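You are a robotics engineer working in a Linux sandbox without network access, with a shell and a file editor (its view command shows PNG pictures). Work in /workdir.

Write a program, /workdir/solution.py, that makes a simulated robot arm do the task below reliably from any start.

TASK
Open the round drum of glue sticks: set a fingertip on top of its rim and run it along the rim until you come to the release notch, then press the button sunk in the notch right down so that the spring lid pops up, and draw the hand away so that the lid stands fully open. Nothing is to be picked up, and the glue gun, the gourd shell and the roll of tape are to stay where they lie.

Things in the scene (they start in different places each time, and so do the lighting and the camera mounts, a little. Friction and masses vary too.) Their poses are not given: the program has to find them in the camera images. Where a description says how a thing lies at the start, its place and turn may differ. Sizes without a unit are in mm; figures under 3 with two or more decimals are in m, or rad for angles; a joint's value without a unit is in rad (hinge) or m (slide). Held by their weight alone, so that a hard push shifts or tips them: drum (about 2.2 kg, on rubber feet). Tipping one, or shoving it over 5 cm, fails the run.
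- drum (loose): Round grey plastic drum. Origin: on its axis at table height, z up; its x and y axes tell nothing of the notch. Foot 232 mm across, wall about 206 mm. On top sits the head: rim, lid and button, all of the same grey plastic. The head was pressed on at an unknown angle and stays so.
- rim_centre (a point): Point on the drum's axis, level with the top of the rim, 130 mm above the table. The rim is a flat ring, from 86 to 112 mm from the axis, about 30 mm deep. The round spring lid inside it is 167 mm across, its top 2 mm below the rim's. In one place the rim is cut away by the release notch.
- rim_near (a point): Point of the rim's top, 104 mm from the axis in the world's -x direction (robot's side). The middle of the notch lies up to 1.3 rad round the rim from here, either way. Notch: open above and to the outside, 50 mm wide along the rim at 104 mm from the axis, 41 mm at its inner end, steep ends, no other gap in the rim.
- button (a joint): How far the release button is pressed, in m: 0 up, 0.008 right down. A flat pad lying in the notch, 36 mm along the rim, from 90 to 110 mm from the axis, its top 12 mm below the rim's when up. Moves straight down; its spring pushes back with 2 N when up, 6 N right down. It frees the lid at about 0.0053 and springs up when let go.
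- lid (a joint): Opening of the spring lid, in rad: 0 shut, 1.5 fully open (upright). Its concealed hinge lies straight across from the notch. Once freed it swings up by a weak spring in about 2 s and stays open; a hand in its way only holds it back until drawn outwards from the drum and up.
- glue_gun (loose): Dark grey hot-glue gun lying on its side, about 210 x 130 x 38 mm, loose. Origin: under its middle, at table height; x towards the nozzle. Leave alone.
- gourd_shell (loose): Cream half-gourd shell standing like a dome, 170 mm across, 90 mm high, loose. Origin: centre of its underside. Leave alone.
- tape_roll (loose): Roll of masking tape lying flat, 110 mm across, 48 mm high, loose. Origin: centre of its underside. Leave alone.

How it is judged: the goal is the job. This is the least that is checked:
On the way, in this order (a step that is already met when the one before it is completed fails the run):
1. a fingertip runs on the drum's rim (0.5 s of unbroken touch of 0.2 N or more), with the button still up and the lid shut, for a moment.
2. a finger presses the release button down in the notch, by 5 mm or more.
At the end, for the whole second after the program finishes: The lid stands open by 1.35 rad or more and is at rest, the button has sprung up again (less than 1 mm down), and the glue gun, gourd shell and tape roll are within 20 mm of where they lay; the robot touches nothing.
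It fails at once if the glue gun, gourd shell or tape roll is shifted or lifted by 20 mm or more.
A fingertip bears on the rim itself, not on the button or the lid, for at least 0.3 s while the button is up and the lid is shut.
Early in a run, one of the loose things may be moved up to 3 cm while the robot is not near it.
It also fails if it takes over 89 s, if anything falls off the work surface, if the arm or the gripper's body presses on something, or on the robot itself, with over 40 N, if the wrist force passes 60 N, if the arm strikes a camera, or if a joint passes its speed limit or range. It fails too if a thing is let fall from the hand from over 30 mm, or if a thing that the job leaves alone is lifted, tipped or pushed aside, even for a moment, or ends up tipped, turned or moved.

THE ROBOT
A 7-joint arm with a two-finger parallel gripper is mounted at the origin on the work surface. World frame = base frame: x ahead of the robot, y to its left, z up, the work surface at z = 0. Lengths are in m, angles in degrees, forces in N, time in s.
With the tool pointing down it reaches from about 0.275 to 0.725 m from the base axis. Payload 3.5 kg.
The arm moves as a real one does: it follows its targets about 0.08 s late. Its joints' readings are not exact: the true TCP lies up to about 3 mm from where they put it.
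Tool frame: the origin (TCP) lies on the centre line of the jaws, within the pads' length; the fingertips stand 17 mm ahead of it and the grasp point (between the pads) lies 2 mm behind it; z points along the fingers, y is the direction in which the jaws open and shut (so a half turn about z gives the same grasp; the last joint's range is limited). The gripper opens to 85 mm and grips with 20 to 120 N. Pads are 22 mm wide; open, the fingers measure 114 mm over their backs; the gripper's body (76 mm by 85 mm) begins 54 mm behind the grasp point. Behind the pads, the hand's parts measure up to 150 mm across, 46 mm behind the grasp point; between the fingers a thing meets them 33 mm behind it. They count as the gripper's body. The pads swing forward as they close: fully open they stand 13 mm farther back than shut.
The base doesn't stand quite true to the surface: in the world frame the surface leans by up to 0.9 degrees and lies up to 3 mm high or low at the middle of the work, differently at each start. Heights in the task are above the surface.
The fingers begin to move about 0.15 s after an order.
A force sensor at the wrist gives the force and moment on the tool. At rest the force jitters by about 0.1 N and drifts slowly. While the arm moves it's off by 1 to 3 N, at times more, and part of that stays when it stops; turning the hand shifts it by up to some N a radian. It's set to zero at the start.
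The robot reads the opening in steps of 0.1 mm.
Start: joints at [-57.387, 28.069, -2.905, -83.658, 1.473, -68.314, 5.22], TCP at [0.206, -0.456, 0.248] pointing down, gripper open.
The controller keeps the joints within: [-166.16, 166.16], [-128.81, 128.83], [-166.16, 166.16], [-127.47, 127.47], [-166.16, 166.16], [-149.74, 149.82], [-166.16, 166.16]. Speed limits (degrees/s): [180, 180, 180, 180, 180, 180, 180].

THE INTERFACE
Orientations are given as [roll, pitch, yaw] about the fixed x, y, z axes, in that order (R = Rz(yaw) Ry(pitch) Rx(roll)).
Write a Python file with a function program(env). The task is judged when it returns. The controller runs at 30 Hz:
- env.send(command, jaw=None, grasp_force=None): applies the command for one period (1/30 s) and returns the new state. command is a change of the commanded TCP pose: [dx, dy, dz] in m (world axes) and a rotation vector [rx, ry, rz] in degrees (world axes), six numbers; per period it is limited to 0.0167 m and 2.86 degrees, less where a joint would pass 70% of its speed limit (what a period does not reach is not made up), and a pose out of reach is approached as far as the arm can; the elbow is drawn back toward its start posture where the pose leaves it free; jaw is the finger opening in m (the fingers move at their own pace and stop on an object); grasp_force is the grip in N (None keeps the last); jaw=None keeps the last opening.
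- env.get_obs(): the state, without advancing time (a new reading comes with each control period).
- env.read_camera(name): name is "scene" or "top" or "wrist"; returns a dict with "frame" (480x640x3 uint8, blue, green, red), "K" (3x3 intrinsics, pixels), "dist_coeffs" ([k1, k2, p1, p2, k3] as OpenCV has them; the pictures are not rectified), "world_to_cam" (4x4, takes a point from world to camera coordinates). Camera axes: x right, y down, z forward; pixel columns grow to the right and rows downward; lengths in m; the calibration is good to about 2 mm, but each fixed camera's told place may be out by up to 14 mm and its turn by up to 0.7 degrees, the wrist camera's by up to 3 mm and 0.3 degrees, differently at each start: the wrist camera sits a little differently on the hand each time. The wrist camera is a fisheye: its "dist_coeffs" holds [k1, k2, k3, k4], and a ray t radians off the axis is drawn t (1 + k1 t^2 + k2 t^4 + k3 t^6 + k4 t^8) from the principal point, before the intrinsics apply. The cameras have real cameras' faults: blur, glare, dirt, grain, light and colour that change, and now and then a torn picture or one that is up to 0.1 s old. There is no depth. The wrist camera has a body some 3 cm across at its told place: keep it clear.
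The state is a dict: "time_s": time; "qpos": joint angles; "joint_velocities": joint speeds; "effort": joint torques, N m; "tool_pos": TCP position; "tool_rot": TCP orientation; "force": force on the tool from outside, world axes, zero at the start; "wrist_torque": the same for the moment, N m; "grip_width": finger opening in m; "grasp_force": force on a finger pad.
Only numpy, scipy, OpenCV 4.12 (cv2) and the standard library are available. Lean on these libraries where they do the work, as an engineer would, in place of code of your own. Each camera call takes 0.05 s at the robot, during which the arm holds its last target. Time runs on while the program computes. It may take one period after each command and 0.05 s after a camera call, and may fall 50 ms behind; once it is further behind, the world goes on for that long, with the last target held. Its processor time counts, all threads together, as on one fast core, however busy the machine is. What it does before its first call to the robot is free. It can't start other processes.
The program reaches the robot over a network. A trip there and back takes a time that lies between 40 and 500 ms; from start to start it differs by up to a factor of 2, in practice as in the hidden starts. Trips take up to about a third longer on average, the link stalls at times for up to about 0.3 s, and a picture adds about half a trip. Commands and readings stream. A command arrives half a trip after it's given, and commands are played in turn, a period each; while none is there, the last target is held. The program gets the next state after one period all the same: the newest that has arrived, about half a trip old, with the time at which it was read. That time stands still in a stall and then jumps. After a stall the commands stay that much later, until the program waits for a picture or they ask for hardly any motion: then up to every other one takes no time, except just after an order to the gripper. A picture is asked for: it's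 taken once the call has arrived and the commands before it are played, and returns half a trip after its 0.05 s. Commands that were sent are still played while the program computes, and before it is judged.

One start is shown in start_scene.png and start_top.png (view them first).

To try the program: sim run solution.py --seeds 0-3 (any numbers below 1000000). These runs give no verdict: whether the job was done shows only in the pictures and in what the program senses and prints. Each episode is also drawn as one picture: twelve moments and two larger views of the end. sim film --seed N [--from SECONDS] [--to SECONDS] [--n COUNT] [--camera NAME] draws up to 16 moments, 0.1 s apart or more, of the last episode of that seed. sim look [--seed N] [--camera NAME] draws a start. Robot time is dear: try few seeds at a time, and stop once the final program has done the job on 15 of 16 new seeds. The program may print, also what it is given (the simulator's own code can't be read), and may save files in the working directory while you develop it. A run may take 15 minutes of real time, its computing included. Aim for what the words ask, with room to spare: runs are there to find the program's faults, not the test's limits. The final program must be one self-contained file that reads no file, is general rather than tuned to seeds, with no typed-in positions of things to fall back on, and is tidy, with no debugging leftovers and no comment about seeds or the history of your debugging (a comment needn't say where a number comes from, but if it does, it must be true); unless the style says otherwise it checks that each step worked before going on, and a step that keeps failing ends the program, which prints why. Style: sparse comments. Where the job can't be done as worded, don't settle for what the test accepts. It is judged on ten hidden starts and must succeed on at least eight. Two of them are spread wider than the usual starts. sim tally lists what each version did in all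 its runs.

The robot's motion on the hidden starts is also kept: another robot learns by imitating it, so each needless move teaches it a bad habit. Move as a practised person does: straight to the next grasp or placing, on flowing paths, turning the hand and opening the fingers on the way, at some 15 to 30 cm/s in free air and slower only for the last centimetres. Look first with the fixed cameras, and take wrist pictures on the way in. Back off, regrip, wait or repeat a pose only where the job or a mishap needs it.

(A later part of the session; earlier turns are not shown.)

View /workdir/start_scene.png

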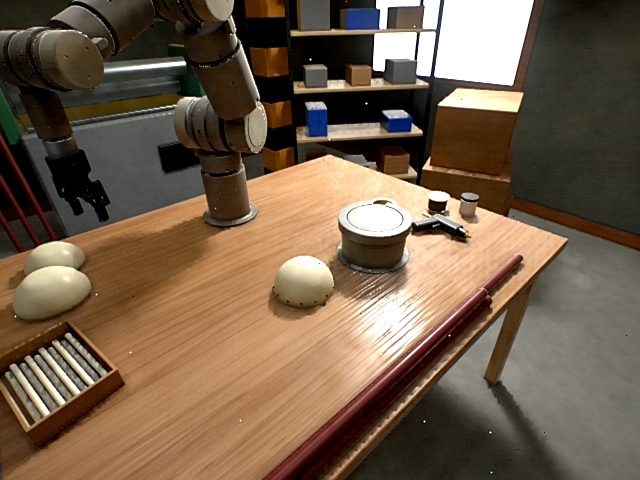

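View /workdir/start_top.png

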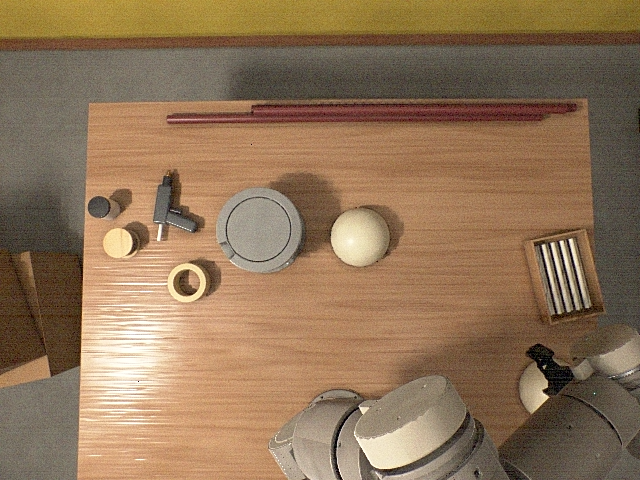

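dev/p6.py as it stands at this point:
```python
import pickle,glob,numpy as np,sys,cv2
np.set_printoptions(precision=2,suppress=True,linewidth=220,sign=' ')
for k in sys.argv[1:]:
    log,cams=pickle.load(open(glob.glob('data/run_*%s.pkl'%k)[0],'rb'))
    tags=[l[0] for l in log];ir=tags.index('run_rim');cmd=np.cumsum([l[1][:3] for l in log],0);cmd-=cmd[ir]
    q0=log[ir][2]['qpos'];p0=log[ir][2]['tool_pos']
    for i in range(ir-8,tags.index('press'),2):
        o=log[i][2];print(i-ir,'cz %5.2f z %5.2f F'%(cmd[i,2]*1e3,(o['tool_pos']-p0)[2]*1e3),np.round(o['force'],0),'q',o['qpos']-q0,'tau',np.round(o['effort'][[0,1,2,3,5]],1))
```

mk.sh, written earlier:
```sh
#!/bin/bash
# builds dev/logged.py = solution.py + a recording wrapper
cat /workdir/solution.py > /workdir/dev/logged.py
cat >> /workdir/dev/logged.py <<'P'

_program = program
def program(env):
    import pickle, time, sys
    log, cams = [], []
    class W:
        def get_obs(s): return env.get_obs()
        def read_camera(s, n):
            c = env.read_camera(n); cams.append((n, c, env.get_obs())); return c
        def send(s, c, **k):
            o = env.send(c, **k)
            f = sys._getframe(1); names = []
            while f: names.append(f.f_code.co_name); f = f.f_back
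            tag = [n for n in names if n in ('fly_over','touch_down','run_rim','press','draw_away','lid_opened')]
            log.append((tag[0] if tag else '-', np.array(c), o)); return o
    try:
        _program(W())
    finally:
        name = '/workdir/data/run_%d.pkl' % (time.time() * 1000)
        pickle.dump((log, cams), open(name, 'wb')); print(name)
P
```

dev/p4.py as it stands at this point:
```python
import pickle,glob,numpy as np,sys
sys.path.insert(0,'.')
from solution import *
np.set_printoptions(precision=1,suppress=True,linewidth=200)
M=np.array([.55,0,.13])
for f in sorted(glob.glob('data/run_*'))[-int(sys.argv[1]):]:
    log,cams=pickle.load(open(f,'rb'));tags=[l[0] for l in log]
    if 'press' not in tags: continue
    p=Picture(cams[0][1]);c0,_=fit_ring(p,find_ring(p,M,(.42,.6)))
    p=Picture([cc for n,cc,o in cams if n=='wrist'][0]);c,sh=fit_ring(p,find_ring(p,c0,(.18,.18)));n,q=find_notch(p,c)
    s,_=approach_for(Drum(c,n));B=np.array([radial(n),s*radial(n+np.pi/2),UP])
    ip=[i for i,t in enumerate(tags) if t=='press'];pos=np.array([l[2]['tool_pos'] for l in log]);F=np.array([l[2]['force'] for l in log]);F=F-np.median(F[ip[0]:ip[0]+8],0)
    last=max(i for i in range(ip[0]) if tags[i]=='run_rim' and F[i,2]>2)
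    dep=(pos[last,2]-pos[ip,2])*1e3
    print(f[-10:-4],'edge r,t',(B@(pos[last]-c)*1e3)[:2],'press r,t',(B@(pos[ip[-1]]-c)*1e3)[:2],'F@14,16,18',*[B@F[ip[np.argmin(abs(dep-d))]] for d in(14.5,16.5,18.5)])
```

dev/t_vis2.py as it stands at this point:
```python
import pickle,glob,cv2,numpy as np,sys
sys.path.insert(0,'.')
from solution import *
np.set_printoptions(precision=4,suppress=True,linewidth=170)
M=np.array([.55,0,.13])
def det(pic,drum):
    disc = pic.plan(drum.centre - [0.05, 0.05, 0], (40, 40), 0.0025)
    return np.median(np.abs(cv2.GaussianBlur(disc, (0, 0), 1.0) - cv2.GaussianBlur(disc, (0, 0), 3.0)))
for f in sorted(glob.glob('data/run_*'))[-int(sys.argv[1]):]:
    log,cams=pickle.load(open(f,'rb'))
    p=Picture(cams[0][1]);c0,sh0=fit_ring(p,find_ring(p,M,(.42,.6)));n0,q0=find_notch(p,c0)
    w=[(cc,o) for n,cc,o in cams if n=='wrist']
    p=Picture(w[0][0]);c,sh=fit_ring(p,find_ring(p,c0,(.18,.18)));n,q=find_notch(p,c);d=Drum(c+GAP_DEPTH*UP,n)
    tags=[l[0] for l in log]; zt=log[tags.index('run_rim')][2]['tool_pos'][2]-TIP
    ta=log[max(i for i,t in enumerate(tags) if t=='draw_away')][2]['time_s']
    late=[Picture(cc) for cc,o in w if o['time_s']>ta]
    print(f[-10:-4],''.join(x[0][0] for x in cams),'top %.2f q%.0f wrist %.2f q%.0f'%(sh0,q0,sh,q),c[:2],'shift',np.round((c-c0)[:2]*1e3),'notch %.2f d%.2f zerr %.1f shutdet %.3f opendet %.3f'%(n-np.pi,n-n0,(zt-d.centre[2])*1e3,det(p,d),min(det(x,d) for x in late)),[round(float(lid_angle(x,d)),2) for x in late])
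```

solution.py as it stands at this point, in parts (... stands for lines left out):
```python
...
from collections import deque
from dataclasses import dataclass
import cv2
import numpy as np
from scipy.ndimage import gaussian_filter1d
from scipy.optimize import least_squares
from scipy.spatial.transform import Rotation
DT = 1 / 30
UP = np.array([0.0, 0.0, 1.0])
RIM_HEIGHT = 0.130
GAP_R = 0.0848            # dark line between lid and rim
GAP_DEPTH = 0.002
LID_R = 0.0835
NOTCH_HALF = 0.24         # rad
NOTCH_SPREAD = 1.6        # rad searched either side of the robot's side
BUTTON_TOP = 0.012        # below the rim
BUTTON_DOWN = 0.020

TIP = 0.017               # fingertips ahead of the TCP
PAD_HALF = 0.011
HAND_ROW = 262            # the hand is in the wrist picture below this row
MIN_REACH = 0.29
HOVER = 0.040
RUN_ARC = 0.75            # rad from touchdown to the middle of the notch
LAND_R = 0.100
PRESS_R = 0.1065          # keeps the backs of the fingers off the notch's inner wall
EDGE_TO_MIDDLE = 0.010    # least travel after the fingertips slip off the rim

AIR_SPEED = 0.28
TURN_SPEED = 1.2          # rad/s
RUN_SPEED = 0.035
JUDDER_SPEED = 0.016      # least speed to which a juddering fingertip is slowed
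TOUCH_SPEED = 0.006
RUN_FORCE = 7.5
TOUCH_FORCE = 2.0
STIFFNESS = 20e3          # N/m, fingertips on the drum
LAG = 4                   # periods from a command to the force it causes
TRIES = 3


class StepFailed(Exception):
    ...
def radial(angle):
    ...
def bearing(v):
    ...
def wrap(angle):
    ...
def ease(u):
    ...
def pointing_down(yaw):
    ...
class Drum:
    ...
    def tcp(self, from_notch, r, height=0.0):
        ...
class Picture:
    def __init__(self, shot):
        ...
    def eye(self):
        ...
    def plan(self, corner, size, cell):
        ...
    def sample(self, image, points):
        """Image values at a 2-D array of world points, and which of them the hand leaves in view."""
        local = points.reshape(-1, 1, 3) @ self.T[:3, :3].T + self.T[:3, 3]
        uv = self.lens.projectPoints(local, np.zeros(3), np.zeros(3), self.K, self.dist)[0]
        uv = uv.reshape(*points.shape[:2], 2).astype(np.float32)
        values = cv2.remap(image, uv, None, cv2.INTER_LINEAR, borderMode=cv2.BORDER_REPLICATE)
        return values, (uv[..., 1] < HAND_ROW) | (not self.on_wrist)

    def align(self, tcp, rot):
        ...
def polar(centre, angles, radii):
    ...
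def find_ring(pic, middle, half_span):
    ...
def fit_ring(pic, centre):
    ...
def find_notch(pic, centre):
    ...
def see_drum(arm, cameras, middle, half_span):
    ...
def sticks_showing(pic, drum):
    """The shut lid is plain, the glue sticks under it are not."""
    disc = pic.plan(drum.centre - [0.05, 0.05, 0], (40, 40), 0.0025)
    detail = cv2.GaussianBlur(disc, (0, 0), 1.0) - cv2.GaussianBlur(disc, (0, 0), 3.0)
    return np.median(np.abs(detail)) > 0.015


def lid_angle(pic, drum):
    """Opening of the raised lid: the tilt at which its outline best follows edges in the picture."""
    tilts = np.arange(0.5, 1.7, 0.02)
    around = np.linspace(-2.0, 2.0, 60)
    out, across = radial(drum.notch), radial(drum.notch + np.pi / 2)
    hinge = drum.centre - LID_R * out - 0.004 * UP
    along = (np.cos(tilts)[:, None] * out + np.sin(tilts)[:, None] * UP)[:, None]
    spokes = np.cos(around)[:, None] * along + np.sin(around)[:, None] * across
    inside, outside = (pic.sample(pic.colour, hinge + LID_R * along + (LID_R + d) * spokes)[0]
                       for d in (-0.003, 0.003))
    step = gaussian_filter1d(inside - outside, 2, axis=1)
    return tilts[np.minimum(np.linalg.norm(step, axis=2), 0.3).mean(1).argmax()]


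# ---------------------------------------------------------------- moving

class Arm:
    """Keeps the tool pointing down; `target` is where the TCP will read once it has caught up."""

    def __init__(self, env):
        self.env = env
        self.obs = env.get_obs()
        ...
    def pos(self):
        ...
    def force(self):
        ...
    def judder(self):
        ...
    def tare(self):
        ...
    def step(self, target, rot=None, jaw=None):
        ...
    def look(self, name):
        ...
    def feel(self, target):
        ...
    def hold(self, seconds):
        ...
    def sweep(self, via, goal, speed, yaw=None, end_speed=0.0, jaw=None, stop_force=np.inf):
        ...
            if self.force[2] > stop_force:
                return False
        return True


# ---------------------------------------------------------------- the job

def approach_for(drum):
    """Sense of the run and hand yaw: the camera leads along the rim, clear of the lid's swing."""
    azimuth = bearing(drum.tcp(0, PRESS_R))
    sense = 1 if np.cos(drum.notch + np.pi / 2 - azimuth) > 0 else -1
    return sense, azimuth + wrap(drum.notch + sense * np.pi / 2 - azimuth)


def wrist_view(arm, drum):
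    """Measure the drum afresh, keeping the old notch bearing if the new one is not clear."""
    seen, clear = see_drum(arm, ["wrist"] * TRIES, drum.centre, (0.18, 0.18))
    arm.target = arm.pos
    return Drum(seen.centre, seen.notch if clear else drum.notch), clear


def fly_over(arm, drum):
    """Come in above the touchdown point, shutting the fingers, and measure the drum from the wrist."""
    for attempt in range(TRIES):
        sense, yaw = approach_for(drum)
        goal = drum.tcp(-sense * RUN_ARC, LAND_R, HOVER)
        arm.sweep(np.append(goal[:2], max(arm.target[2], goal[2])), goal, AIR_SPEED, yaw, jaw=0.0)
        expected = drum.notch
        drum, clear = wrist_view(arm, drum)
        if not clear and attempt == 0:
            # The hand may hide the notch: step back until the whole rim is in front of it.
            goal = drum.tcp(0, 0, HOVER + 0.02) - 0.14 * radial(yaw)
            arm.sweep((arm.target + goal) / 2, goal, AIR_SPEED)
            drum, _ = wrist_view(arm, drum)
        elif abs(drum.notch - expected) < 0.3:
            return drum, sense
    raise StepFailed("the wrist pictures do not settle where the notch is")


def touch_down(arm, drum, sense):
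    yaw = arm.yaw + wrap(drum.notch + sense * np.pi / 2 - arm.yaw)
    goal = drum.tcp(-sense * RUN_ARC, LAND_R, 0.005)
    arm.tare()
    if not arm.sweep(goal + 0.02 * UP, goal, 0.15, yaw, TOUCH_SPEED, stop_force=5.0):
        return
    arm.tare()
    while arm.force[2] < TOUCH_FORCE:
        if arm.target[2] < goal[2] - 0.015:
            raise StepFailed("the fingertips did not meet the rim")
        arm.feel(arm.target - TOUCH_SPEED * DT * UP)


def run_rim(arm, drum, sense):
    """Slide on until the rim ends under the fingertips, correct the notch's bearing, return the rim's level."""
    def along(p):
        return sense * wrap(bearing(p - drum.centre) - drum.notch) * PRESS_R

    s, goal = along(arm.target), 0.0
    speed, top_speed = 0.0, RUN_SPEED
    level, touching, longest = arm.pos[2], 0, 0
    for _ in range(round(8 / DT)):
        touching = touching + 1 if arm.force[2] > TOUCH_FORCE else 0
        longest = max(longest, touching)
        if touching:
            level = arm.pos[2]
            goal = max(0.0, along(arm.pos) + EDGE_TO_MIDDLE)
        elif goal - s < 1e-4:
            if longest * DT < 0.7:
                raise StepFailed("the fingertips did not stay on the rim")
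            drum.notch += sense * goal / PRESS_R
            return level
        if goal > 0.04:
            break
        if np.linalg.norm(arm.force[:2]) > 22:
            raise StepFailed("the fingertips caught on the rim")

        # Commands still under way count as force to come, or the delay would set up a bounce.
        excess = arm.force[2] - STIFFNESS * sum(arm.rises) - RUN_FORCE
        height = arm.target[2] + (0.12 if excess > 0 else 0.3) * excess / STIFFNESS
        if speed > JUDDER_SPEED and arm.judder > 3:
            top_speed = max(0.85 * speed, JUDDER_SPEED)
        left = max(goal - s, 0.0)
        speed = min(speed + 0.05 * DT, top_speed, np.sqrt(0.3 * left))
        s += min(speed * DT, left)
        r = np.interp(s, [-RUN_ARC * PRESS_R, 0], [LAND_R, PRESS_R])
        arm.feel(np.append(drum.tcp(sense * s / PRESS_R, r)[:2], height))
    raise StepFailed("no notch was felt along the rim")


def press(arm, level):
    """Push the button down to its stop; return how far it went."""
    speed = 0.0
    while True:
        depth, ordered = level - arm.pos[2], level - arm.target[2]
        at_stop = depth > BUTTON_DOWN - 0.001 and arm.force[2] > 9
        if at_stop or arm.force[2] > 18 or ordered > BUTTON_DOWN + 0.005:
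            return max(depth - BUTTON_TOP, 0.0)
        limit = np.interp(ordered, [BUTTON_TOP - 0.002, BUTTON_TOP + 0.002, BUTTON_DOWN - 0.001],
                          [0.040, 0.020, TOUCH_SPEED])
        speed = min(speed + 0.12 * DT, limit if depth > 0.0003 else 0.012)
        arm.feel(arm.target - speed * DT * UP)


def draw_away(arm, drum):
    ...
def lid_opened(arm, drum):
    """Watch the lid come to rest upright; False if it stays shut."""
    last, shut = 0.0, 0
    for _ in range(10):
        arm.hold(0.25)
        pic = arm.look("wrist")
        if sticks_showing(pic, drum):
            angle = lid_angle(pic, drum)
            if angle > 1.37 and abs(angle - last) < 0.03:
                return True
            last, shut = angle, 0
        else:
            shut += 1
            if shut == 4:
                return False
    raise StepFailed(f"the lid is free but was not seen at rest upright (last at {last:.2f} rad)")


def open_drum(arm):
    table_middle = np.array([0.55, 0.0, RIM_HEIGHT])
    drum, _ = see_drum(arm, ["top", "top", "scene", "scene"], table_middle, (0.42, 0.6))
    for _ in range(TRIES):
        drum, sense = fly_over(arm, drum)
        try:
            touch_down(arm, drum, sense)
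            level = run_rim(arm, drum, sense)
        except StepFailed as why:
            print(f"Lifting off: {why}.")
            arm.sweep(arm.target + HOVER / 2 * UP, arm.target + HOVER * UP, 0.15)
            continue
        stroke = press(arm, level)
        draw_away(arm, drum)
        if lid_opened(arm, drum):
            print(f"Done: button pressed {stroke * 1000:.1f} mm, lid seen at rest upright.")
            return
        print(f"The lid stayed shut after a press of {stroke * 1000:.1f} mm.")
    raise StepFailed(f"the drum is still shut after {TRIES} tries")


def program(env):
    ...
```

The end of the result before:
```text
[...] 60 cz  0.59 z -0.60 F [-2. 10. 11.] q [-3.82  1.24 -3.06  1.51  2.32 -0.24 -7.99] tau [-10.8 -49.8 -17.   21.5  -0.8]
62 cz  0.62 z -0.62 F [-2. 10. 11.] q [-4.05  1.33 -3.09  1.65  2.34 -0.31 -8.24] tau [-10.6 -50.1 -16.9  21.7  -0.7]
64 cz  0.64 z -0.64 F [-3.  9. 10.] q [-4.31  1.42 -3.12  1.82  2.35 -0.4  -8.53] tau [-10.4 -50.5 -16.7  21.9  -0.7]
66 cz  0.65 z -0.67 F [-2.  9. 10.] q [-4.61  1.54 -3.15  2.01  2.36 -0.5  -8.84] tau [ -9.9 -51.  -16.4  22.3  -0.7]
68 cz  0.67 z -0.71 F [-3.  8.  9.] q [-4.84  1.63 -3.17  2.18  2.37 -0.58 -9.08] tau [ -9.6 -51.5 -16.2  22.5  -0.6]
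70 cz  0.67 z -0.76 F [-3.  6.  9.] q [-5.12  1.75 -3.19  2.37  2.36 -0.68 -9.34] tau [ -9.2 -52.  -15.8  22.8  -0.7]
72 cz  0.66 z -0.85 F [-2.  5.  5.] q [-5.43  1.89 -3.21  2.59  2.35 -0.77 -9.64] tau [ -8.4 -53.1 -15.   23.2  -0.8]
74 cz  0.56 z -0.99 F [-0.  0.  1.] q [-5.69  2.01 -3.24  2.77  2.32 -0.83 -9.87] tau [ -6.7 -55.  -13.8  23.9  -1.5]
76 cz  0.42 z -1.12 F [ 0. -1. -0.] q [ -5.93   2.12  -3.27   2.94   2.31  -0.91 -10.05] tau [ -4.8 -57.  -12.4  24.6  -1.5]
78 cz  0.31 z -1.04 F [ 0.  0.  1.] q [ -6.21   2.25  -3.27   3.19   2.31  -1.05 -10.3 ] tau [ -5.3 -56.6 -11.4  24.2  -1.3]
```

```bash
cd /workdir; python3 - <<'E'
s=open('solution.py').read()
def rep(a,b):
    global s
    assert s.count(a)==1,a
    s=s.replace(a,b)
rep('''HAND_ROW = 262            # the hand is in the wrist picture below this row
MIN_REACH = 0.29
HOVER = 0.040
RUN_ARC = 0.75 ''','''TIP_PIXEL = (319, 266)    # the hand fills a wedge of the wrist picture below this point
MIN_REACH = 0.29
MAX_REACH = 0.71
HOVER = 0.040
HOVER_ARC = 0.8           # rad short of the notch
RUN_ARC = 0.65 ''')
rep('''        return values, (uv[..., 1] < HAND_ROW) | (not self.on_wrist)
''','''        hand_row = TIP_PIXEL[1] + 0.5 * np.maximum(np.abs(uv[..., 0] - TIP_PIXEL[0]) - 20, 0)
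        return values, (uv[..., 1] < hand_row) | (not self.on_wrist)
''')
rep('EDGE_TO_MIDDLE = 0.010 ','EDGE_TO_MIDDLE = 0.013 ')
rep('TURN_SPEED = 1.2 ','TURN_SPEED = 1.3 ')
rep('''TOUCH_SPEED = 0.006
RUN_FORCE = 7.5
''','''TOUCH_SPEED = 0.0045
RUN_FORCE = 6.5
''')
a=s.index('def lid_angle');b=s.index('# ---------------------------------------------------------------- moving')
s=s[:a]+'''def lid_angle(pic, drum):
    """Opening of the raised lid: the tilt at which its outline best follows edges in the picture."""
    tilts = np.arange(0.5, 1.7, 0.02)
    around = np.linspace(-2.0, 2.0, 50)
    scores = []
    for notch in drum.notch + np.linspace(-0.08, 0.08, 5):
        out, across = radial(notch), radial(notch + np.pi / 2)
        along = (np.cos(tilts)[:, None] * out + np.sin(tilts)[:, None] * UP)[:, None]
        middle = drum.centre - 0.004 * UP + LID_R * (along - out)
        spokes = np.cos(around)[:, None] * along + np.sin(around)[:, None] * across
        inside, outside = (pic.sample(pic.colour, middle + (LID_R + d) * spokes)[0] for d in (-0.003, 0.003))
        step = np.linalg.norm(gaussian_filter1d(inside - outside, 1.5, axis=1), axis=2)
        scores.append(np.sqrt(np.minimum(step, 0.3)).mean(1))
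    return tilts[np.max(scores, axis=0).argmax()]


'''+s[b:]
a=s.index('def approach_for');b=s.index('def wrist_view')
s=s[:a]+'''def approach_for(drum):
    """Sense of the run and hand yaw: the camera leads along the rim, clear of the lid's swing.

    The run avoids the rim's nearest point to the base, where shoulder and elbow would reverse
    and jolt the fingertips.
    """
    aside = wrap(drum.notch - bearing(-drum.centre))
    sense = 1 if aside > 0 else -1
    far_start = drum.tcp(sense * HOVER_ARC, LAND_R)
    if abs(aside) < RUN_ARC + 0.15 and np.linalg.norm(far_start[:2]) < MAX_REACH:
        sense = -sense
    azimuth = bearing(drum.tcp(0, PRESS_R))
    return sense, azimuth + wrap(drum.notch + sense * np.pi / 2 - azimuth)


'''+s[b:]
rep('goal = drum.tcp(-sense * RUN_ARC, LAND_R, HOVER)','goal = drum.tcp(-sense * HOVER_ARC, LAND_R, HOVER)')
rep('LAND_R, 0.005)','LAND_R, 0.0045)')
rep('''        if np.linalg.norm(arm.force[:2]) > 22:
''','''        drag = np.linalg.norm(arm.force[:2])
        if drag > 22:
''')
rep('''        height = arm.target[2] + (0.12 if excess > 0 else 0.3) * excess / STIFFNESS
''','''        height = arm.target[2] + np.interp(excess, [-10, 0, 3, 20], [-3, 0, 0.4, 5.5]) / STIFFNESS
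''')
rep('''        speed = min(speed + 0.05 * DT, top_speed, np.sqrt(0.3 * left))
''','''        # A hard drag would turn the drum on its feet.
        safe_speed = np.interp(drag, [9, 13], [RUN_SPEED, TOUCH_SPEED])
        speed = min(speed + (0.02 + 2.5 * speed) * DT, top_speed, safe_speed, np.sqrt(0.3 * left))
''')
open('solution.py','w').write(s)
E
sed -i 's/for n,cc,o in cams if n==.wrist.\]\[0\]);c,sh/&/' dev/p4.py
cat > dev/t_lid.py <<'E'
import pickle,glob,numpy as np,sys,time
sys.path.insert(0,'.')
from solution import *
M=np.array([.55,0,.13])
def P(cc,o):
    p=Picture(cc);p.align(o['tool_pos'],Rotation.from_euler('xyz',o['tool_rot'],degrees=True));return p
for f in sorted(glob.glob('data/run_*'))[-int(sys.argv[1]):]:
    log,cams=pickle.load(open(f,'rb'));tags=[l[0] for l in log]
    if 'press' not in tags: continue
    p=Picture(cams[0][1]);c0,_=fit_ring(p,find_ring(p,M,(.42,.6)))
    w=[(cc,o) for n,cc,o in cams if n=='wrist'];t0=log[tags.index('touch_down')][2]['time_s']
    p=P(*[x for x in w if x[1]['time_s']<=t0][-1]);c,sh=fit_ring(p,find_ring(p,c0,(.18,.18)));n,q=find_notch(p,c)
    t=time.process_time()
    r=[round(float(lid_angle(P(*w[-1]),Drum(c+GAP_DEPTH*UP,n+e))),2) for e in(-.08,0,.08)];t=time.process_time()-t
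    print(f[-10:-4],'%.2f q%.0f'%(sh,q),r,[round(float(lid_angle(P(*x),Drum(c+GAP_DEPTH*UP,n))),2) for x in w[-4:]],round(t/3,3))
E
python3 dev/t_lid.py 30; dev/mk.sh; sim run dev/logged.py --seeds 14-16; sim run dev/logged.py --seeds 2; python3 dev/p4.py 4; python3 dev/plot.py 4
```

View /workdir/pics/a.png

```text
766807 1.00 q14 [1.48, 1.48, 1.48] [1.04, 1.28, 1.5, 1.48] 0.015
767381 0.99 q13 [1.48, 1.48, 1.48] [1.04, 1.26, 1.48, 1.48] 0.018
767731 0.99 q5 [1.5, 1.5, 1.5] [1.04, 1.28, 1.52, 1.5] 0.015
767938 0.98 q31 [1.48, 1.48, 1.48] [1.08, 1.36, 1.48, 1.48] 0.016
942443 0.99 q11 [1.54, 1.54, 1.46] [0.96, 1.22, 1.46, 1.54] 0.016
942653 0.93 q13 [1.44, 1.44, 1.44] [0.94, 1.18, 1.42, 1.44] 0.015
943834 1.00 q52 [1.46, 1.46, 1.46] [1.2, 1.44, 1.46, 1.46] 0.014
963571 0.98 q31 [1.48, 1.48, 1.48] [1.0, 1.26, 1.48, 1.48] 0.013
029201 0.93 q13 [1.44, 1.44, 1.44] [0.94, 1.2, 1.42, 1.44] 0.016
029750 0.99 q11 [1.54, 1.54, 1.46] [0.94, 1.2, 1.46, 1.54] 0.018
033059 1.00 q52 [1.46, 1.46, 1.46] [0.94, 1.28, 1.46, 1.46] 0.014
052721 0.98 q31 [1.48, 1.48, 1.48] [0.96, 1.22, 1.48, 1.48] 0.02
120737 1.00 q14 [0.54, 0.52, 0.52] [0.52, 0.52, 0.54, 0.52] 0.015
156807 1.00 q7 [1.44, 1.48, 1.48] [1.2, 1.44, 1.48, 1.48] 0.016
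268151 1.00 q26 [0.5, 0.5, 0.5] [0.5, 1.6, 1.58, 0.5] 0.016
293829 1.00 q14 [0.66, 0.66, 0.64] [0.66, 0.66, 0.66, 0.66] 0.013
seed 14: ran (13.02 s)
  peaks (forces smoothed over 0.04 s; joint_speed as a share of its limit): {'wrist_N': 16.57, 'joint_speed': 0.26}
  printed:
    Done: button pressed 8.1 mm, lid seen at rest upright.
    /workdir/data/run_1799224456895.pkl
seed 15: ran (14.62 s)
  peaks (forces smoothed over 0.04 s; joint_speed as a share of its limit): {'wrist_N': 14.49, 'joint_speed': 0.26}
  printed:
    Done: button pressed 7.2 mm, lid seen at rest upright.
    /workdir/data/run_1799224459084.pkl
seed 16: ran (13.74 s)
  peaks (forces smoothed over 0.04 s; joint_speed as a share of its limit): {'wrist_N': 16.79, 'joint_speed': 0.26}
  printed:
    Done: button pressed 8.0 mm, lid seen at rest upright.
    /workdir/data/run_1799224458512.pkl
seed 14 drawn, picture: /workdir/pics/film_26_14.png
seed 15 drawn, picture: /workdir/pics/film_26_15.png
seed 16 drawn, picture: /workdir/pics/film_26_16.png
3 run
seed 2: ran (13.71 s)
  peaks (forces smoothed over 0.04 s; joint_speed as a share of its limit): {'wrist_N': 17.35, 'joint_speed': 0.27}
  printed:
    Done: button pressed 7.6 mm, lid seen at rest upright.
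    /workdir/data/run_1799224478220.pkl
seed 2 drawn, picture: /workdir/pics/film_27_2.png
1 run
456895 edge r,t [103.5 -14.9] press r,t [106.5  -0. ] F@14,16,18 [-0.8 -0.5  4.2] [ 0.4 -0.   5.4] [-1.1 -0.7  6. ]
458512 edge r,t [102.8 -15.9] press r,t [106.1  -0. ] F@14,16,18 [-1.9 -0.   4. ] [-1.6  0.3  5.2] [-2.3  0.4  6.6]
459084 edge r,t [ 99.5 -14.9] press r,t [102.3   0.3] F@14,16,18 [-1.9 -0.1  5. ] [-1.2 -0.4  5. ] [-1.2  0.3  6.7]
478220 edge r,t [104.1 -14.5] press r,t [107.3   0.3] F@14,16,18 [-0.3 -0.   4.2] [0.  0.5 4.1] [ 0.  -0.   6.3]
456895 touch 2.12s slid 51mm min 1.0 max 10.6 gaps 1
458512 touch 2.42s slid 50mm min 1.6 max 10.9 gaps 0
459084 touch 2.56s slid 51mm min 2.6 max 10.3 gaps 0
478220 touch 2.21s slid 51mm min 1.6 max 9.8 gaps 0
```

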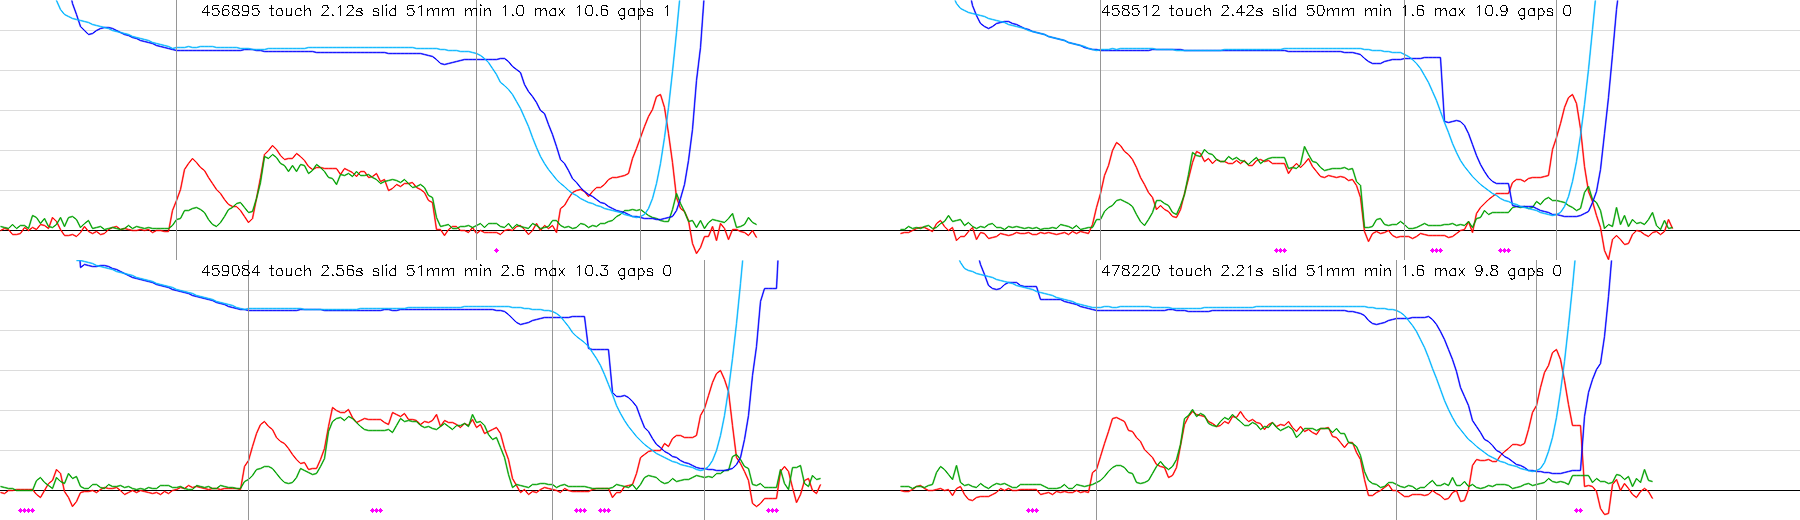

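```bash
cd /workdir; python3 dev/p6.py 456895 | head -24; python3 dev/p6.py 478220 | head -22
cat > dev/t_lid2.py <<'E'
import pickle,glob,numpy as np,sys,time
sys.path.insert(0,'.')
from solution import *
M=np.array([.55,0,.13])
def P(cc,o):
    p=Picture(cc);p.align(o['tool_pos'],Rotation.from_euler('xyz',o['tool_rot'],degrees=True));return p
def lid2(pic, drum):
    tilts = np.arange(0.6, 1.7, 0.02)
    around = np.linspace(-2.2, 2.2, 50)
    smooth = cv2.GaussianBlur(pic.colour, (0, 0), 1.0)
    slope = np.hypot(cv2.Sobel(smooth, -1, 1, 0, scale=1/8), cv2.Sobel(smooth, -1, 0, 1, scale=1/8)).mean(2)
    edges = np.minimum(slope / 0.03, 1)
    scores = []
    for notch in drum.notch + np.linspace(-0.06, 0.06, 5):
        out, across = radial(notch), radial(notch + np.pi / 2)
        along = (np.cos(tilts)[:, None] * out + np.sin(tilts)[:, None] * UP)[:, None]
        middle = drum.centre - 0.004 * UP + LID_R * (along - out)
        spokes = np.cos(around)[:, None] * along + np.sin(around)[:, None] * across
        outline,*face = (pic.sample(edges, middle + k*LID_R* spokes)[0].mean(1) for k in (1,.85,.6,.3))
        scores.append(outline-np.mean(face,0))
    s=np.max(scores,0);b=s.argmax()
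    return round(float(tilts[b]),2),round(float(s[b]),2),round(float(s[abs(tilts-tilts[b])>.15].max()),2)
for f in sorted(glob.glob('data/run_*'))[-int(sys.argv[1]):]:
    log,cams=pickle.load(open(f,'rb'));tags=[l[0] for l in log]
    if 'press' not in tags: continue
    p=Picture(cams[0][1]);c0,_=fit_ring(p,find_ring(p,M,(.42,.6)))
    w=[(cc,o) for n,cc,o in cams if n=='wrist'];t0=log[tags.index('touch_down')][2]['time_s']
    p=P(*[x for x in w if x[1]['time_s']<=t0][-1]);c,sh=fit_ring(p,find_ring(p,c0,(.18,.18)));n,q=find_notch(p,c)
    print(f[-10:-4],[lid2(P(*x),Drum(c+GAP_DEPTH*UP,n)) for x in w[-4:]])
E
python3 dev/t_lid2.py 40
```

```text
-8 cz  0.96 z  1.02 F [ 0.  1. -0.] q [-1.04 -0.48  1.49 -0.6  -0.86 -0.08  0.77] tau [  5.5 -58.5  -8.9  24.3   1.3]
-6 cz  0.66 z  0.75 F [-0.  1. -0.] q [-0.81 -0.37  1.15 -0.46 -0.66 -0.05  0.6 ] tau [  5.5 -58.6  -9.   24.3   1.4]
-4 cz  0.36 z  0.41 F [-0.  1. -0.] q [-0.51 -0.23  0.73 -0.3  -0.42 -0.03  0.38] tau [  5.5 -58.7  -9.1  24.3   1.3]
-2 cz  0.06 z  0.14 F [ 0.  0. -0.] q [-0.28 -0.12  0.4  -0.17 -0.23 -0.01  0.21] tau [  5.5 -58.7  -9.2  24.4   1.4]
0 cz  0.00 z  0.00 F [-1.  1.  4.] q [ 0.  0.  0.  0.  0.  0.  0.] tau [  5.3 -57.5  -9.1  23.8   1.7]
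2 cz  0.05 z -0.08 F [-2.  2.  8.] q [ 0.25  0.1  -0.35  0.15  0.2  -0.   -0.18] tau [  5.  -56.2  -9.1  23.5   2. ]
4 cz  0.04 z -0.10 F [-2.  2.  9.] q [ 0.43  0.17 -0.61  0.26  0.35 -0.01 -0.32] tau [  5.  -56.6  -9.1  23.4   1.9]
6 cz  0.06 z -0.09 F [-2.  1.  8.] q [ 0.71  0.28 -1.02  0.42  0.61 -0.   -0.54] tau [  5.2 -56.1  -9.2  23.2   1.6]
8 cz  0.07 z -0.06 F [-1.  1.  7.] q [ 0.94  0.35 -1.34  0.53  0.81  0.01 -0.72] tau [  5.4 -56.8  -9.4  23.    1.7]
10 cz  0.05 z -0.04 F [ 0.  0.  5.] q [ 1.16  0.41 -1.66  0.63  1.    0.04 -0.89] tau [  5.6 -57.6  -9.6  22.3   1.4]
12 cz  0.01 z -0.02 F [ 1. -0.  4.] q [ 1.35  0.45 -1.95  0.69  1.18  0.1  -1.04] tau [  5.9 -58.   -9.7  21.8   1. ]
14 cz -0.04 z -0.00 F [ 3. -1.  3.] q [ 1.58  0.49 -2.27  0.72  1.38  0.18 -1.21] tau [  6.3 -58.5  -9.9  20.8   0.3]
16 cz -0.09 z -0.01 F [ 3. -1.  2.] q [ 1.85  0.5  -2.64  0.71  1.64  0.24 -1.39] tau [  6.1 -58.7 -10.1  16.    0.4]
18 cz -0.16 z  0.02 F [ 2. -0.  1.] q [ 2.09  0.51 -2.97  0.69  1.88  0.28 -1.55] tau [  6.1 -63.6 -10.3  10.5   1. ]
20 cz -0.24 z -0.05 F [ 4. -1.  4.] q [ 2.32  0.5  -3.27  0.62  2.06  0.41 -1.69] tau [  6.4 -72.  -10.4   9.5   0.4]
22 cz -0.22 z -0.15 F [ 9. -2.  9.] q [ 2.58  0.47 -3.63  0.49  2.25  0.67 -1.84] tau [  6.6 -80.2 -10.2   7.3  -1.1]
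24 cz -0.16 z -0.19 F [ 9. -2. 11.] q [ 2.83  0.4  -3.95  0.32  2.45  0.89 -1.97] tau [  7.1 -78.2 -10.1   5.3  -2. ]
26 cz -0.14 z -0.19 F [ 8. -1.  9.] q [ 3.18  0.26 -4.36 -0.    2.74  1.08 -2.12] tau [  6.3 -75.4 -10.2   6.6  -1.5]
28 cz -0.12 z -0.20 F [ 7. -1.  9.] q [ 3.49  0.11 -4.73 -0.32  3.    1.25 -2.26] tau [  6.2 -74.3 -10.2   7.5  -1.4]
30 cz -0.10 z -0.22 F [ 7. -2. 10.] q [ 3.8  -0.02 -5.09 -0.62  3.25  1.42 -2.38] tau [  6.3 -74.4 -10.1   7.6  -1.3]
32 cz -0.07 z -0.23 F [ 8. -1.  9.] q [ 4.11 -0.15 -5.44 -0.92  3.49  1.59 -2.49] tau [  6.4 -74.6 -10.1   7.7  -1.2]
34 cz -0.06 z -0.24 F [ 7. -2.  8.] q [ 4.42 -0.29 -5.79 -1.22  3.73  1.77 -2.6 ] tau [  6.4 -74.5 -10.    7.9  -1.1]
36 cz -0.06 z -0.25 F [ 8. -2.  8.] q [ 4.74 -0.42 -6.13 -1.52  3.96  1.94 -2.69] tau [  6.5 -74.4 -10.1   8.   -1. ]
38 cz -0.04 z -0.27 F [ 6. -1.  8.] q [ 5.07 -0.55 -6.46 -1.82  4.19  2.11 -2.78] tau [  6.6 -74.2 -10.    8.1  -0.9]
-8 cz  0.96 z  1.10 F [-1.  1.  0.] q [-0.95 -0.46  1.42 -0.59 -0.82 -0.09  0.7 ] tau [  6.4 -59.1 -12.2  26.6   1.5]
-6 cz  0.66 z  0.83 F [-1.  0.  0.] q [-0.69 -0.34  1.04 -0.43 -0.59 -0.05  0.52] tau [  3.6 -62.1  -9.7  25.2   1.2]
-4 cz  0.36 z  0.46 F [-1. -0.  0.] q [-0.42 -0.2   0.6  -0.25 -0.36 -0.03  0.32] tau [  3.7 -64.3  -7.7  24.4   1.4]
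-2 cz  0.06 z  0.23 F [-1.  1.  0.] q [-0.28 -0.12  0.4  -0.17 -0.24 -0.02  0.22] tau [  4.6 -63.8  -9.   24.9   1.4]
0 cz  0.00 z  0.00 F [-2. -0.  3.] q [ 0.  0.  0.  0.  0.  0.  0.] tau [  4.5 -62.3  -9.7  24.9   1.6]
2 cz  0.03 z -0.06 F [-2. -0.  6.] q [ 0.2   0.08 -0.29  0.13  0.18  0.   -0.15] tau [  4.2 -60.5  -9.2  24.2   1.9]
4 cz  0.01 z -0.11 F [-3.  1.  9.] q [ 0.45  0.18 -0.66  0.28  0.41  0.   -0.34] tau [  3.9 -60.5  -9.1  24.2   2.1]
6 cz  0.04 z -0.11 F [-4.  0.  9.] q [ 0.63  0.25 -0.94  0.4   0.58 -0.   -0.49] tau [  4.1 -60.   -9.3  23.8   1.9]
8 cz  0.06 z -0.08 F [-3.  0.  8.] q [ 0.88  0.34 -1.32  0.55  0.83  0.01 -0.7 ] tau [  4.3 -60.3  -9.5  23.6   2. ]
10 cz  0.06 z -0.07 F [-2. -0.  7.] q [ 1.09  0.4  -1.63  0.64  1.03  0.04 -0.86] tau [  4.4 -61.3  -9.6  23.1   1.7]
12 cz  0.05 z -0.05 F [-0. -1.  6.] q [ 1.29  0.44 -1.93  0.71  1.23  0.1  -1.02] tau [  4.7 -61.8  -9.8  22.6   1.3]
14 cz  0.01 z -0.03 F [ 1. -1.  5.] q [ 1.41  0.47 -2.12  0.74  1.35  0.15 -1.12] tau [  5.  -62.2  -9.9  22.2   0.9]
16 cz -0.04 z -0.02 F [ 3. -1.  3.] q [ 1.65  0.49 -2.47  0.75  1.59  0.25 -1.3 ] tau [  5.3 -62.9 -10.1  19.5   0.2]
18 cz -0.09 z  0.01 F [ 1. -1.  2.] q [ 1.92  0.49 -2.86  0.74  1.89  0.3  -1.49] tau [  4.8 -67.7 -10.5  11.8   1. ]
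20 cz -0.17 z -0.02 F [ 3. -1.  3.] q [ 2.09  0.49 -3.1   0.71  2.06  0.39 -1.6 ] tau [  5.  -74.1 -10.7  10.2   0.7]
22 cz -0.18 z -0.12 F [ 8. -2.  9.] q [ 2.38  0.45 -3.52  0.56  2.29  0.69 -1.78] tau [  5.  -83.9 -10.1   8.6  -1.3]
24 cz -0.13 z -0.14 F [ 9. -2. 10.] q [ 2.58  0.39 -3.8   0.41  2.47  0.9  -1.9 ] tau [  6.3 -83.1 -11.2   5.6  -1.7]
26 cz -0.10 z -0.13 F [ 9. -2. 10.] q [ 2.88  0.25 -4.19  0.09  2.77  1.11 -2.05] tau [  5.2 -80.4 -10.7   6.8  -1.5]
28 cz -0.09 z -0.13 F [ 7. -2.  9.] q [ 3.13  0.11 -4.51 -0.2   3.    1.29 -2.16] tau [  4.8 -78.4 -10.4   8.   -1.5]
30 cz -0.07 z -0.12 F [ 7. -1.  8.] q [ 3.45 -0.05 -4.9  -0.55  3.29  1.48 -2.3 ] tau [  4.3 -76.7 -10.4   9.   -1.3]
32 cz -0.06 z -0.12 F [ 8. -1.  9.] q [ 3.71 -0.16 -5.23 -0.8   3.52  1.65 -2.42] tau [  5.1 -79.1 -10.8   7.8  -1.2]
34 cz -0.04 z -0.11 F [ 9. -1. 10.] q [ 3.98 -0.28 -5.56 -1.08  3.76  1.83 -2.53] tau [  5.4 -79.7 -10.8   7.2  -1.3]
766807 [(1.04, 0.64, 0.06), (1.32, 0.67, 0.36), (1.52, 0.66, 0.46), (1.52, 0.65, 0.46)]
767381 [(1.04, 0.6, 0.2), (1.28, 0.68, 0.38), (1.48, 0.7, 0.53), (1.48, 0.7, 0.53)]
767731 [(1.06, 0.61, 0.1), (1.28, 0.68, 0.25), (1.5, 0.64, 0.4), (1.5, 0.64, 0.4)]
767938 [(1.08, 0.76, 0.25), (1.34, 0.78, 0.43), (1.48, 0.72, 0.51), (1.48, 0.71, 0.5)]
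942443 [(0.94, 0.64, 0.16), (1.22, 0.74, 0.4), (1.46, 0.75, 0.54), (1.52, 0.7, 0.55)]
942653 [(0.94, 0.52, 0.11), (1.2, 0.66, 0.26), (1.42, 0.65, 0.42), (1.46, 0.68, 0.45)]
943834 [(1.2, 0.55, 0.16), (1.44, 0.73, 0.52), (1.46, 0.72, 0.56), (1.46, 0.71, 0.56)]
963571 [(1.0, 0.72, 0.19), (1.26, 0.77, 0.45), (1.48, 0.71, 0.51), (1.48, 0.7, 0.5)]
029201 [(0.94, 0.52, 0.1), (1.2, 0.65, 0.23), (1.44, 0.63, 0.41), (1.46, 0.67, 0.45)]
029750 [(0.94, 0.66, 0.15), (1.22, 0.72, 0.41), (1.46, 0.76, 0.53), (1.52, 0.71, 0.54)]
033059 [(0.96, 0.4, 0.04), (1.3, 0.72, 0.31), (1.48, 0.73, 0.53), (1.48, 0.74, 0.52)]
052721 [(0.96, 0.71, 0.17), (1.22, 0.77, 0.37), (1.48, 0.71, 0.49), (1.48, 0.72, 0.5)]
120737 [(1.48, 0.49, 0.47), (1.48, 0.49, 0.47), (1.48, 0.49, 0.47), (1.48, 0.49, 0.47)]
156807 [(1.2, 0.71, 0.39), (1.42, 0.63, 0.43), (1.48, 0.67, 0.47), (1.48, 0.65, 0.46)]
268151 [(1.34, 0.35, 0.31), (1.4, 0.34, 0.3), (1.48, 0.34, 0.28), (1.34, 0.31, 0.3)]
293829 [(1.48, 0.51, 0.46), (1.48, 0.51, 0.49), (1.52, 0.5, 0.43), (1.48, 0.5, 0.46)]
456895 [(0.96, 0.53, 0.14), (1.2, 0.53, 0.23), (1.42, 0.56, 0.38), (1.48, 0.56, 0.4)]
458512 [(0.98, 0.64, 0.11), (1.22, 0.74, 0.31), (1.48, 0.76, 0.53), (1.48, 0.76, 0.61)]
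459084 [(1.02, 0.66, 0.14), (1.26, 0.69, 0.36), (1.48, 0.61, 0.41), (1.48, 0.61, 0.41)]
478220 [(0.96, 0.69, 0.24), (1.24, 0.74, 0.32), (1.48, 0.74, 0.45), (1.48, 0.73, 0.45)]
```

```bash
cd /workdir; python3 - <<'E'
s=open('solution.py').read()
def rep(a,b):
    global s
    assert s.count(a)==1,a
    s=s.replace(a,b)
a=s.index('def lid_angle');b=s.index('# ---------------------------------------------------------------- moving')
s=s[:a]+'''def lid_angle(pic, drum):
    """Opening of the raised lid: the tilt at which its outline lies on edges and its face is plain."""
    smooth = cv2.GaussianBlur(pic.colour, (0, 0), 1.0)
    slope = np.hypot(cv2.Sobel(smooth, -1, 1, 0), cv2.Sobel(smooth, -1, 0, 1)).mean(2)
    edges = np.minimum(slope / 0.24, 1)
    tilts = np.arange(0.6, 1.7, 0.02)
    around = np.linspace(-2.2, 2.2, 50)
    scores = []
    for notch in drum.notch + np.linspace(-0.06, 0.06, 5):
        out, across = radial(notch), radial(notch + np.pi / 2)
        along = (np.cos(tilts)[:, None] * out + np.sin(tilts)[:, None] * UP)[:, None]
        middle = drum.centre - 0.004 * UP + LID_R * (along - out)
        spokes = LID_R * (np.cos(around)[:, None] * along + np.sin(around)[:, None] * across)
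        outline, *face = (pic.sample(edges, middle + k * spokes)[0].mean(1) for k in (1, 0.85, 0.6, 0.3))
        scores.append(outline - np.mean(face, axis=0))
    return tilts[np.max(scores, axis=0).argmax()]


'''+s[b:]
rep('RUN_FORCE = 6.5','RUN_FORCE = 7.5')
rep('angle > 1.37 and abs(angle - last) < 0.03','angle > 1.39 and abs(angle - last) < 0.07')
rep('''    level, touching, longest = arm.pos[2], 0, 0
''','''    touching, longest = 0, 0
    levels = deque(maxlen=10)
''')
rep('''            level = arm.pos[2]
''','''            levels.append(arm.pos[2])
''')
rep('''            return level
''','''            return np.median(levels)
''')
rep('depth > BUTTON_DOWN - 0.001 and','depth > BUTTON_DOWN - 0.0012 and')
rep('''[BUTTON_TOP - 0.002, BUTTON_TOP + 0.002, BUTTON_DOWN - 0.001],
                          [0.040, 0.020, TOUCH_SPEED])''','''[BUTTON_TOP - 0.002, BUTTON_TOP + 0.002, BUTTON_DOWN - 0.001],
                          [0.040, 0.020, 0.006])''')
open('solution.py','w').write(s)
E
dev/mk.sh; sim run dev/logged.py --seeds 17-20; sim run dev/logged.py --seeds 13; sim run dev/logged.py --seeds 11; python3 dev/p4.py 6; python3 dev/t_vis2.py 6; python3 dev/plot.py 6
```

View /workdir/pics/a.png

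```text
seed 17: ran (13.82 s)
  peaks (forces smoothed over 0.04 s; joint_speed as a share of its limit): {'wrist_N': 22.33, 'joint_speed': 0.37}
  printed:
    Done: button pressed 8.3 mm, lid seen at rest upright.
    /workdir/data/run_1799224555150.pkl
seed 18: ran (13.82 s)
  peaks (forces smoothed over 0.04 s; joint_speed as a share of its limit): {'wrist_N': 16.14, 'joint_speed': 0.28}
  printed:
    Done: button pressed 8.4 mm, lid seen at rest upright.
    /workdir/data/run_1799224552683.pkl
seed 19: ran (13.29 s)
  peaks (forces smoothed over 0.04 s; joint_speed as a share of its limit): {'wrist_N': 21.28, 'joint_speed': 0.33}
  printed:
    Done: button pressed 8.4 mm, lid seen at rest upright.
    /workdir/data/run_1799224552919.pkl
seed 20: ran (15.07 s)
  peaks (forces smoothed over 0.04 s; joint_speed as a share of its limit): {'wrist_N': 17.95, 'joint_speed': 0.34}
  printed:
    Done: button pressed 7.8 mm, lid seen at rest upright.
    /workdir/data/run_1799224555130.pkl
seed 17 drawn, picture: /workdir/pics/film_31_17.png
seed 18 drawn, picture: /workdir/pics/film_31_18.png
seed 19 drawn, picture: /workdir/pics/film_31_19.png
seed 20 drawn, picture: /workdir/pics/film_31_20.png
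4 run
seed 13: ran (16.17 s, 0.05 s of it while the program computed)
  peaks (forces smoothed over 0.04 s; joint_speed as a share of its limit): {'wrist_N': 18.74, 'joint_speed': 0.21}
  printed:
    Done: button pressed 8.3 mm, lid seen at rest upright.
    /workdir/data/run_1799224575303.pkl
seed 13 drawn, picture: /workdir/pics/film_32_13.png
1 run
seed 11: ran (15.61 s, 0.05 s of it while the program computed)
  peaks (forces smoothed over 0.04 s; joint_speed as a share of its limit): {'wrist_N': 17.71, 'joint_speed': 0.19}
  printed:
    Done: button pressed 8.0 mm, lid seen at rest upright.
    /workdir/data/run_1799224595034.pkl
seed 11 drawn, picture: /workdir/pics/film_33_11.png
1 run
552683 edge r,t [103.1 -14.2] press r,t [105.9   0.5] F@14,16,18 [0.9 1.2 3.7] [0.3 1.  5.2] [0.8 0.7 6.2]
552919 edge r,t [104.6 -15.8] press r,t [106.6  -0.4] F@14,16,18 [ 0.9 -0.6  3.7] [ 0.6 -0.3  5. ] [0.6 0.7 6.9]
555130 edge r,t [104.2 -14. ] press r,t [106.3  -0.4] F@14,16,18 [ 0.2 -0.   4.7] [ 1.1 -0.2  4.5] [ 2.1 -0.1  6.6]
555150 edge r,t [103.4 -17.6] press r,t [106.5   0.6] F@14,16,18 [ 0.9 -0.   3.7] [2.1 0.3 4.6] [ 2.9 -0.4  6.4]
575303 edge r,t [105.5 -15.3] press r,t [108.4   0.8] F@14,16,18 [0.1 0.4 3. ] [-1.7 -0.   3.9] [-3.   0.2  5. ]
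595034 edge r,t [105.3 -14.7] press r,t [109.5   1.1] F@14,16,18 [ 0.3 -0.6  4.1] [ 0.5 -1.3  5.6] [ 0.6 -1.   6.5]
552683 twwwww top 0.95 q9 wrist 1.00 q12 [0.6152 0.1274] shift [-1. -7.] notch 0.94 d0.00 zerr -1.7 shutdet 0.003 opendet 0.019 [0.94, 1.18, 1.42, 1.48]
552919 twwwww top 0.98 q11 wrist 1.00 q12 [0.5604 0.0471] shift [ -8. -15.] notch -0.38 d-0.01 zerr 1.0 shutdet 0.011 opendet 0.092 [0.94, 1.22, 1.46, 1.48]
555130 twwwwww top 0.99 q8 wrist 0.99 q13 [ 0.5982 -0.0114] shift [1. 8.] notch -0.51 d-0.02 zerr -1.8 shutdet 0.014 opendet 0.128 [0.94, 1.2, 1.44, 1.4]
555150 twwwwwww top 0.97 q16 wrist 1.00 q14 [ 0.6056 -0.097 ] shift [ 15. -13.] notch -0.76 d0.00 zerr 0.8 shutdet 0.008 opendet 0.088 [0.92, 1.2, 1.36, 1.56, 1.54]
575303 twwwwww top 1.00 q5 wrist 1.00 q50 [0.6421 0.2194] shift [-12. -16.] notch -1.24 d0.01 zerr 0.5 shutdet 0.002 opendet 0.109 [0.94, 1.3, 1.48, 1.48]
595034 twwwwww top 0.98 q4 wrist 0.99 q11 [0.621  0.0818] shift [15. -5.] notch -1.07 d-0.01 zerr 0.7 shutdet 0.002 opendet 0.097 [0.94, 1.2, 1.46, 1.52]
552683 touch 2.17s slid 52mm min 2.3 max 10.8 gaps 0
552919 touch 2.18s slid 52mm min 5.2 max 17.7 gaps 0
555130 touch 4.04s slid 53mm min 5.3 max 18.1 gaps 0
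555150 touch 2.43s slid 49mm min 3.9 max 9.7 gaps 0
575303 touch 4.19s slid 51mm min 4.8 max 14.6 gaps 0
595034 touch 4.36s slid 50mm min 5.8 max 12.8 gaps 0
```

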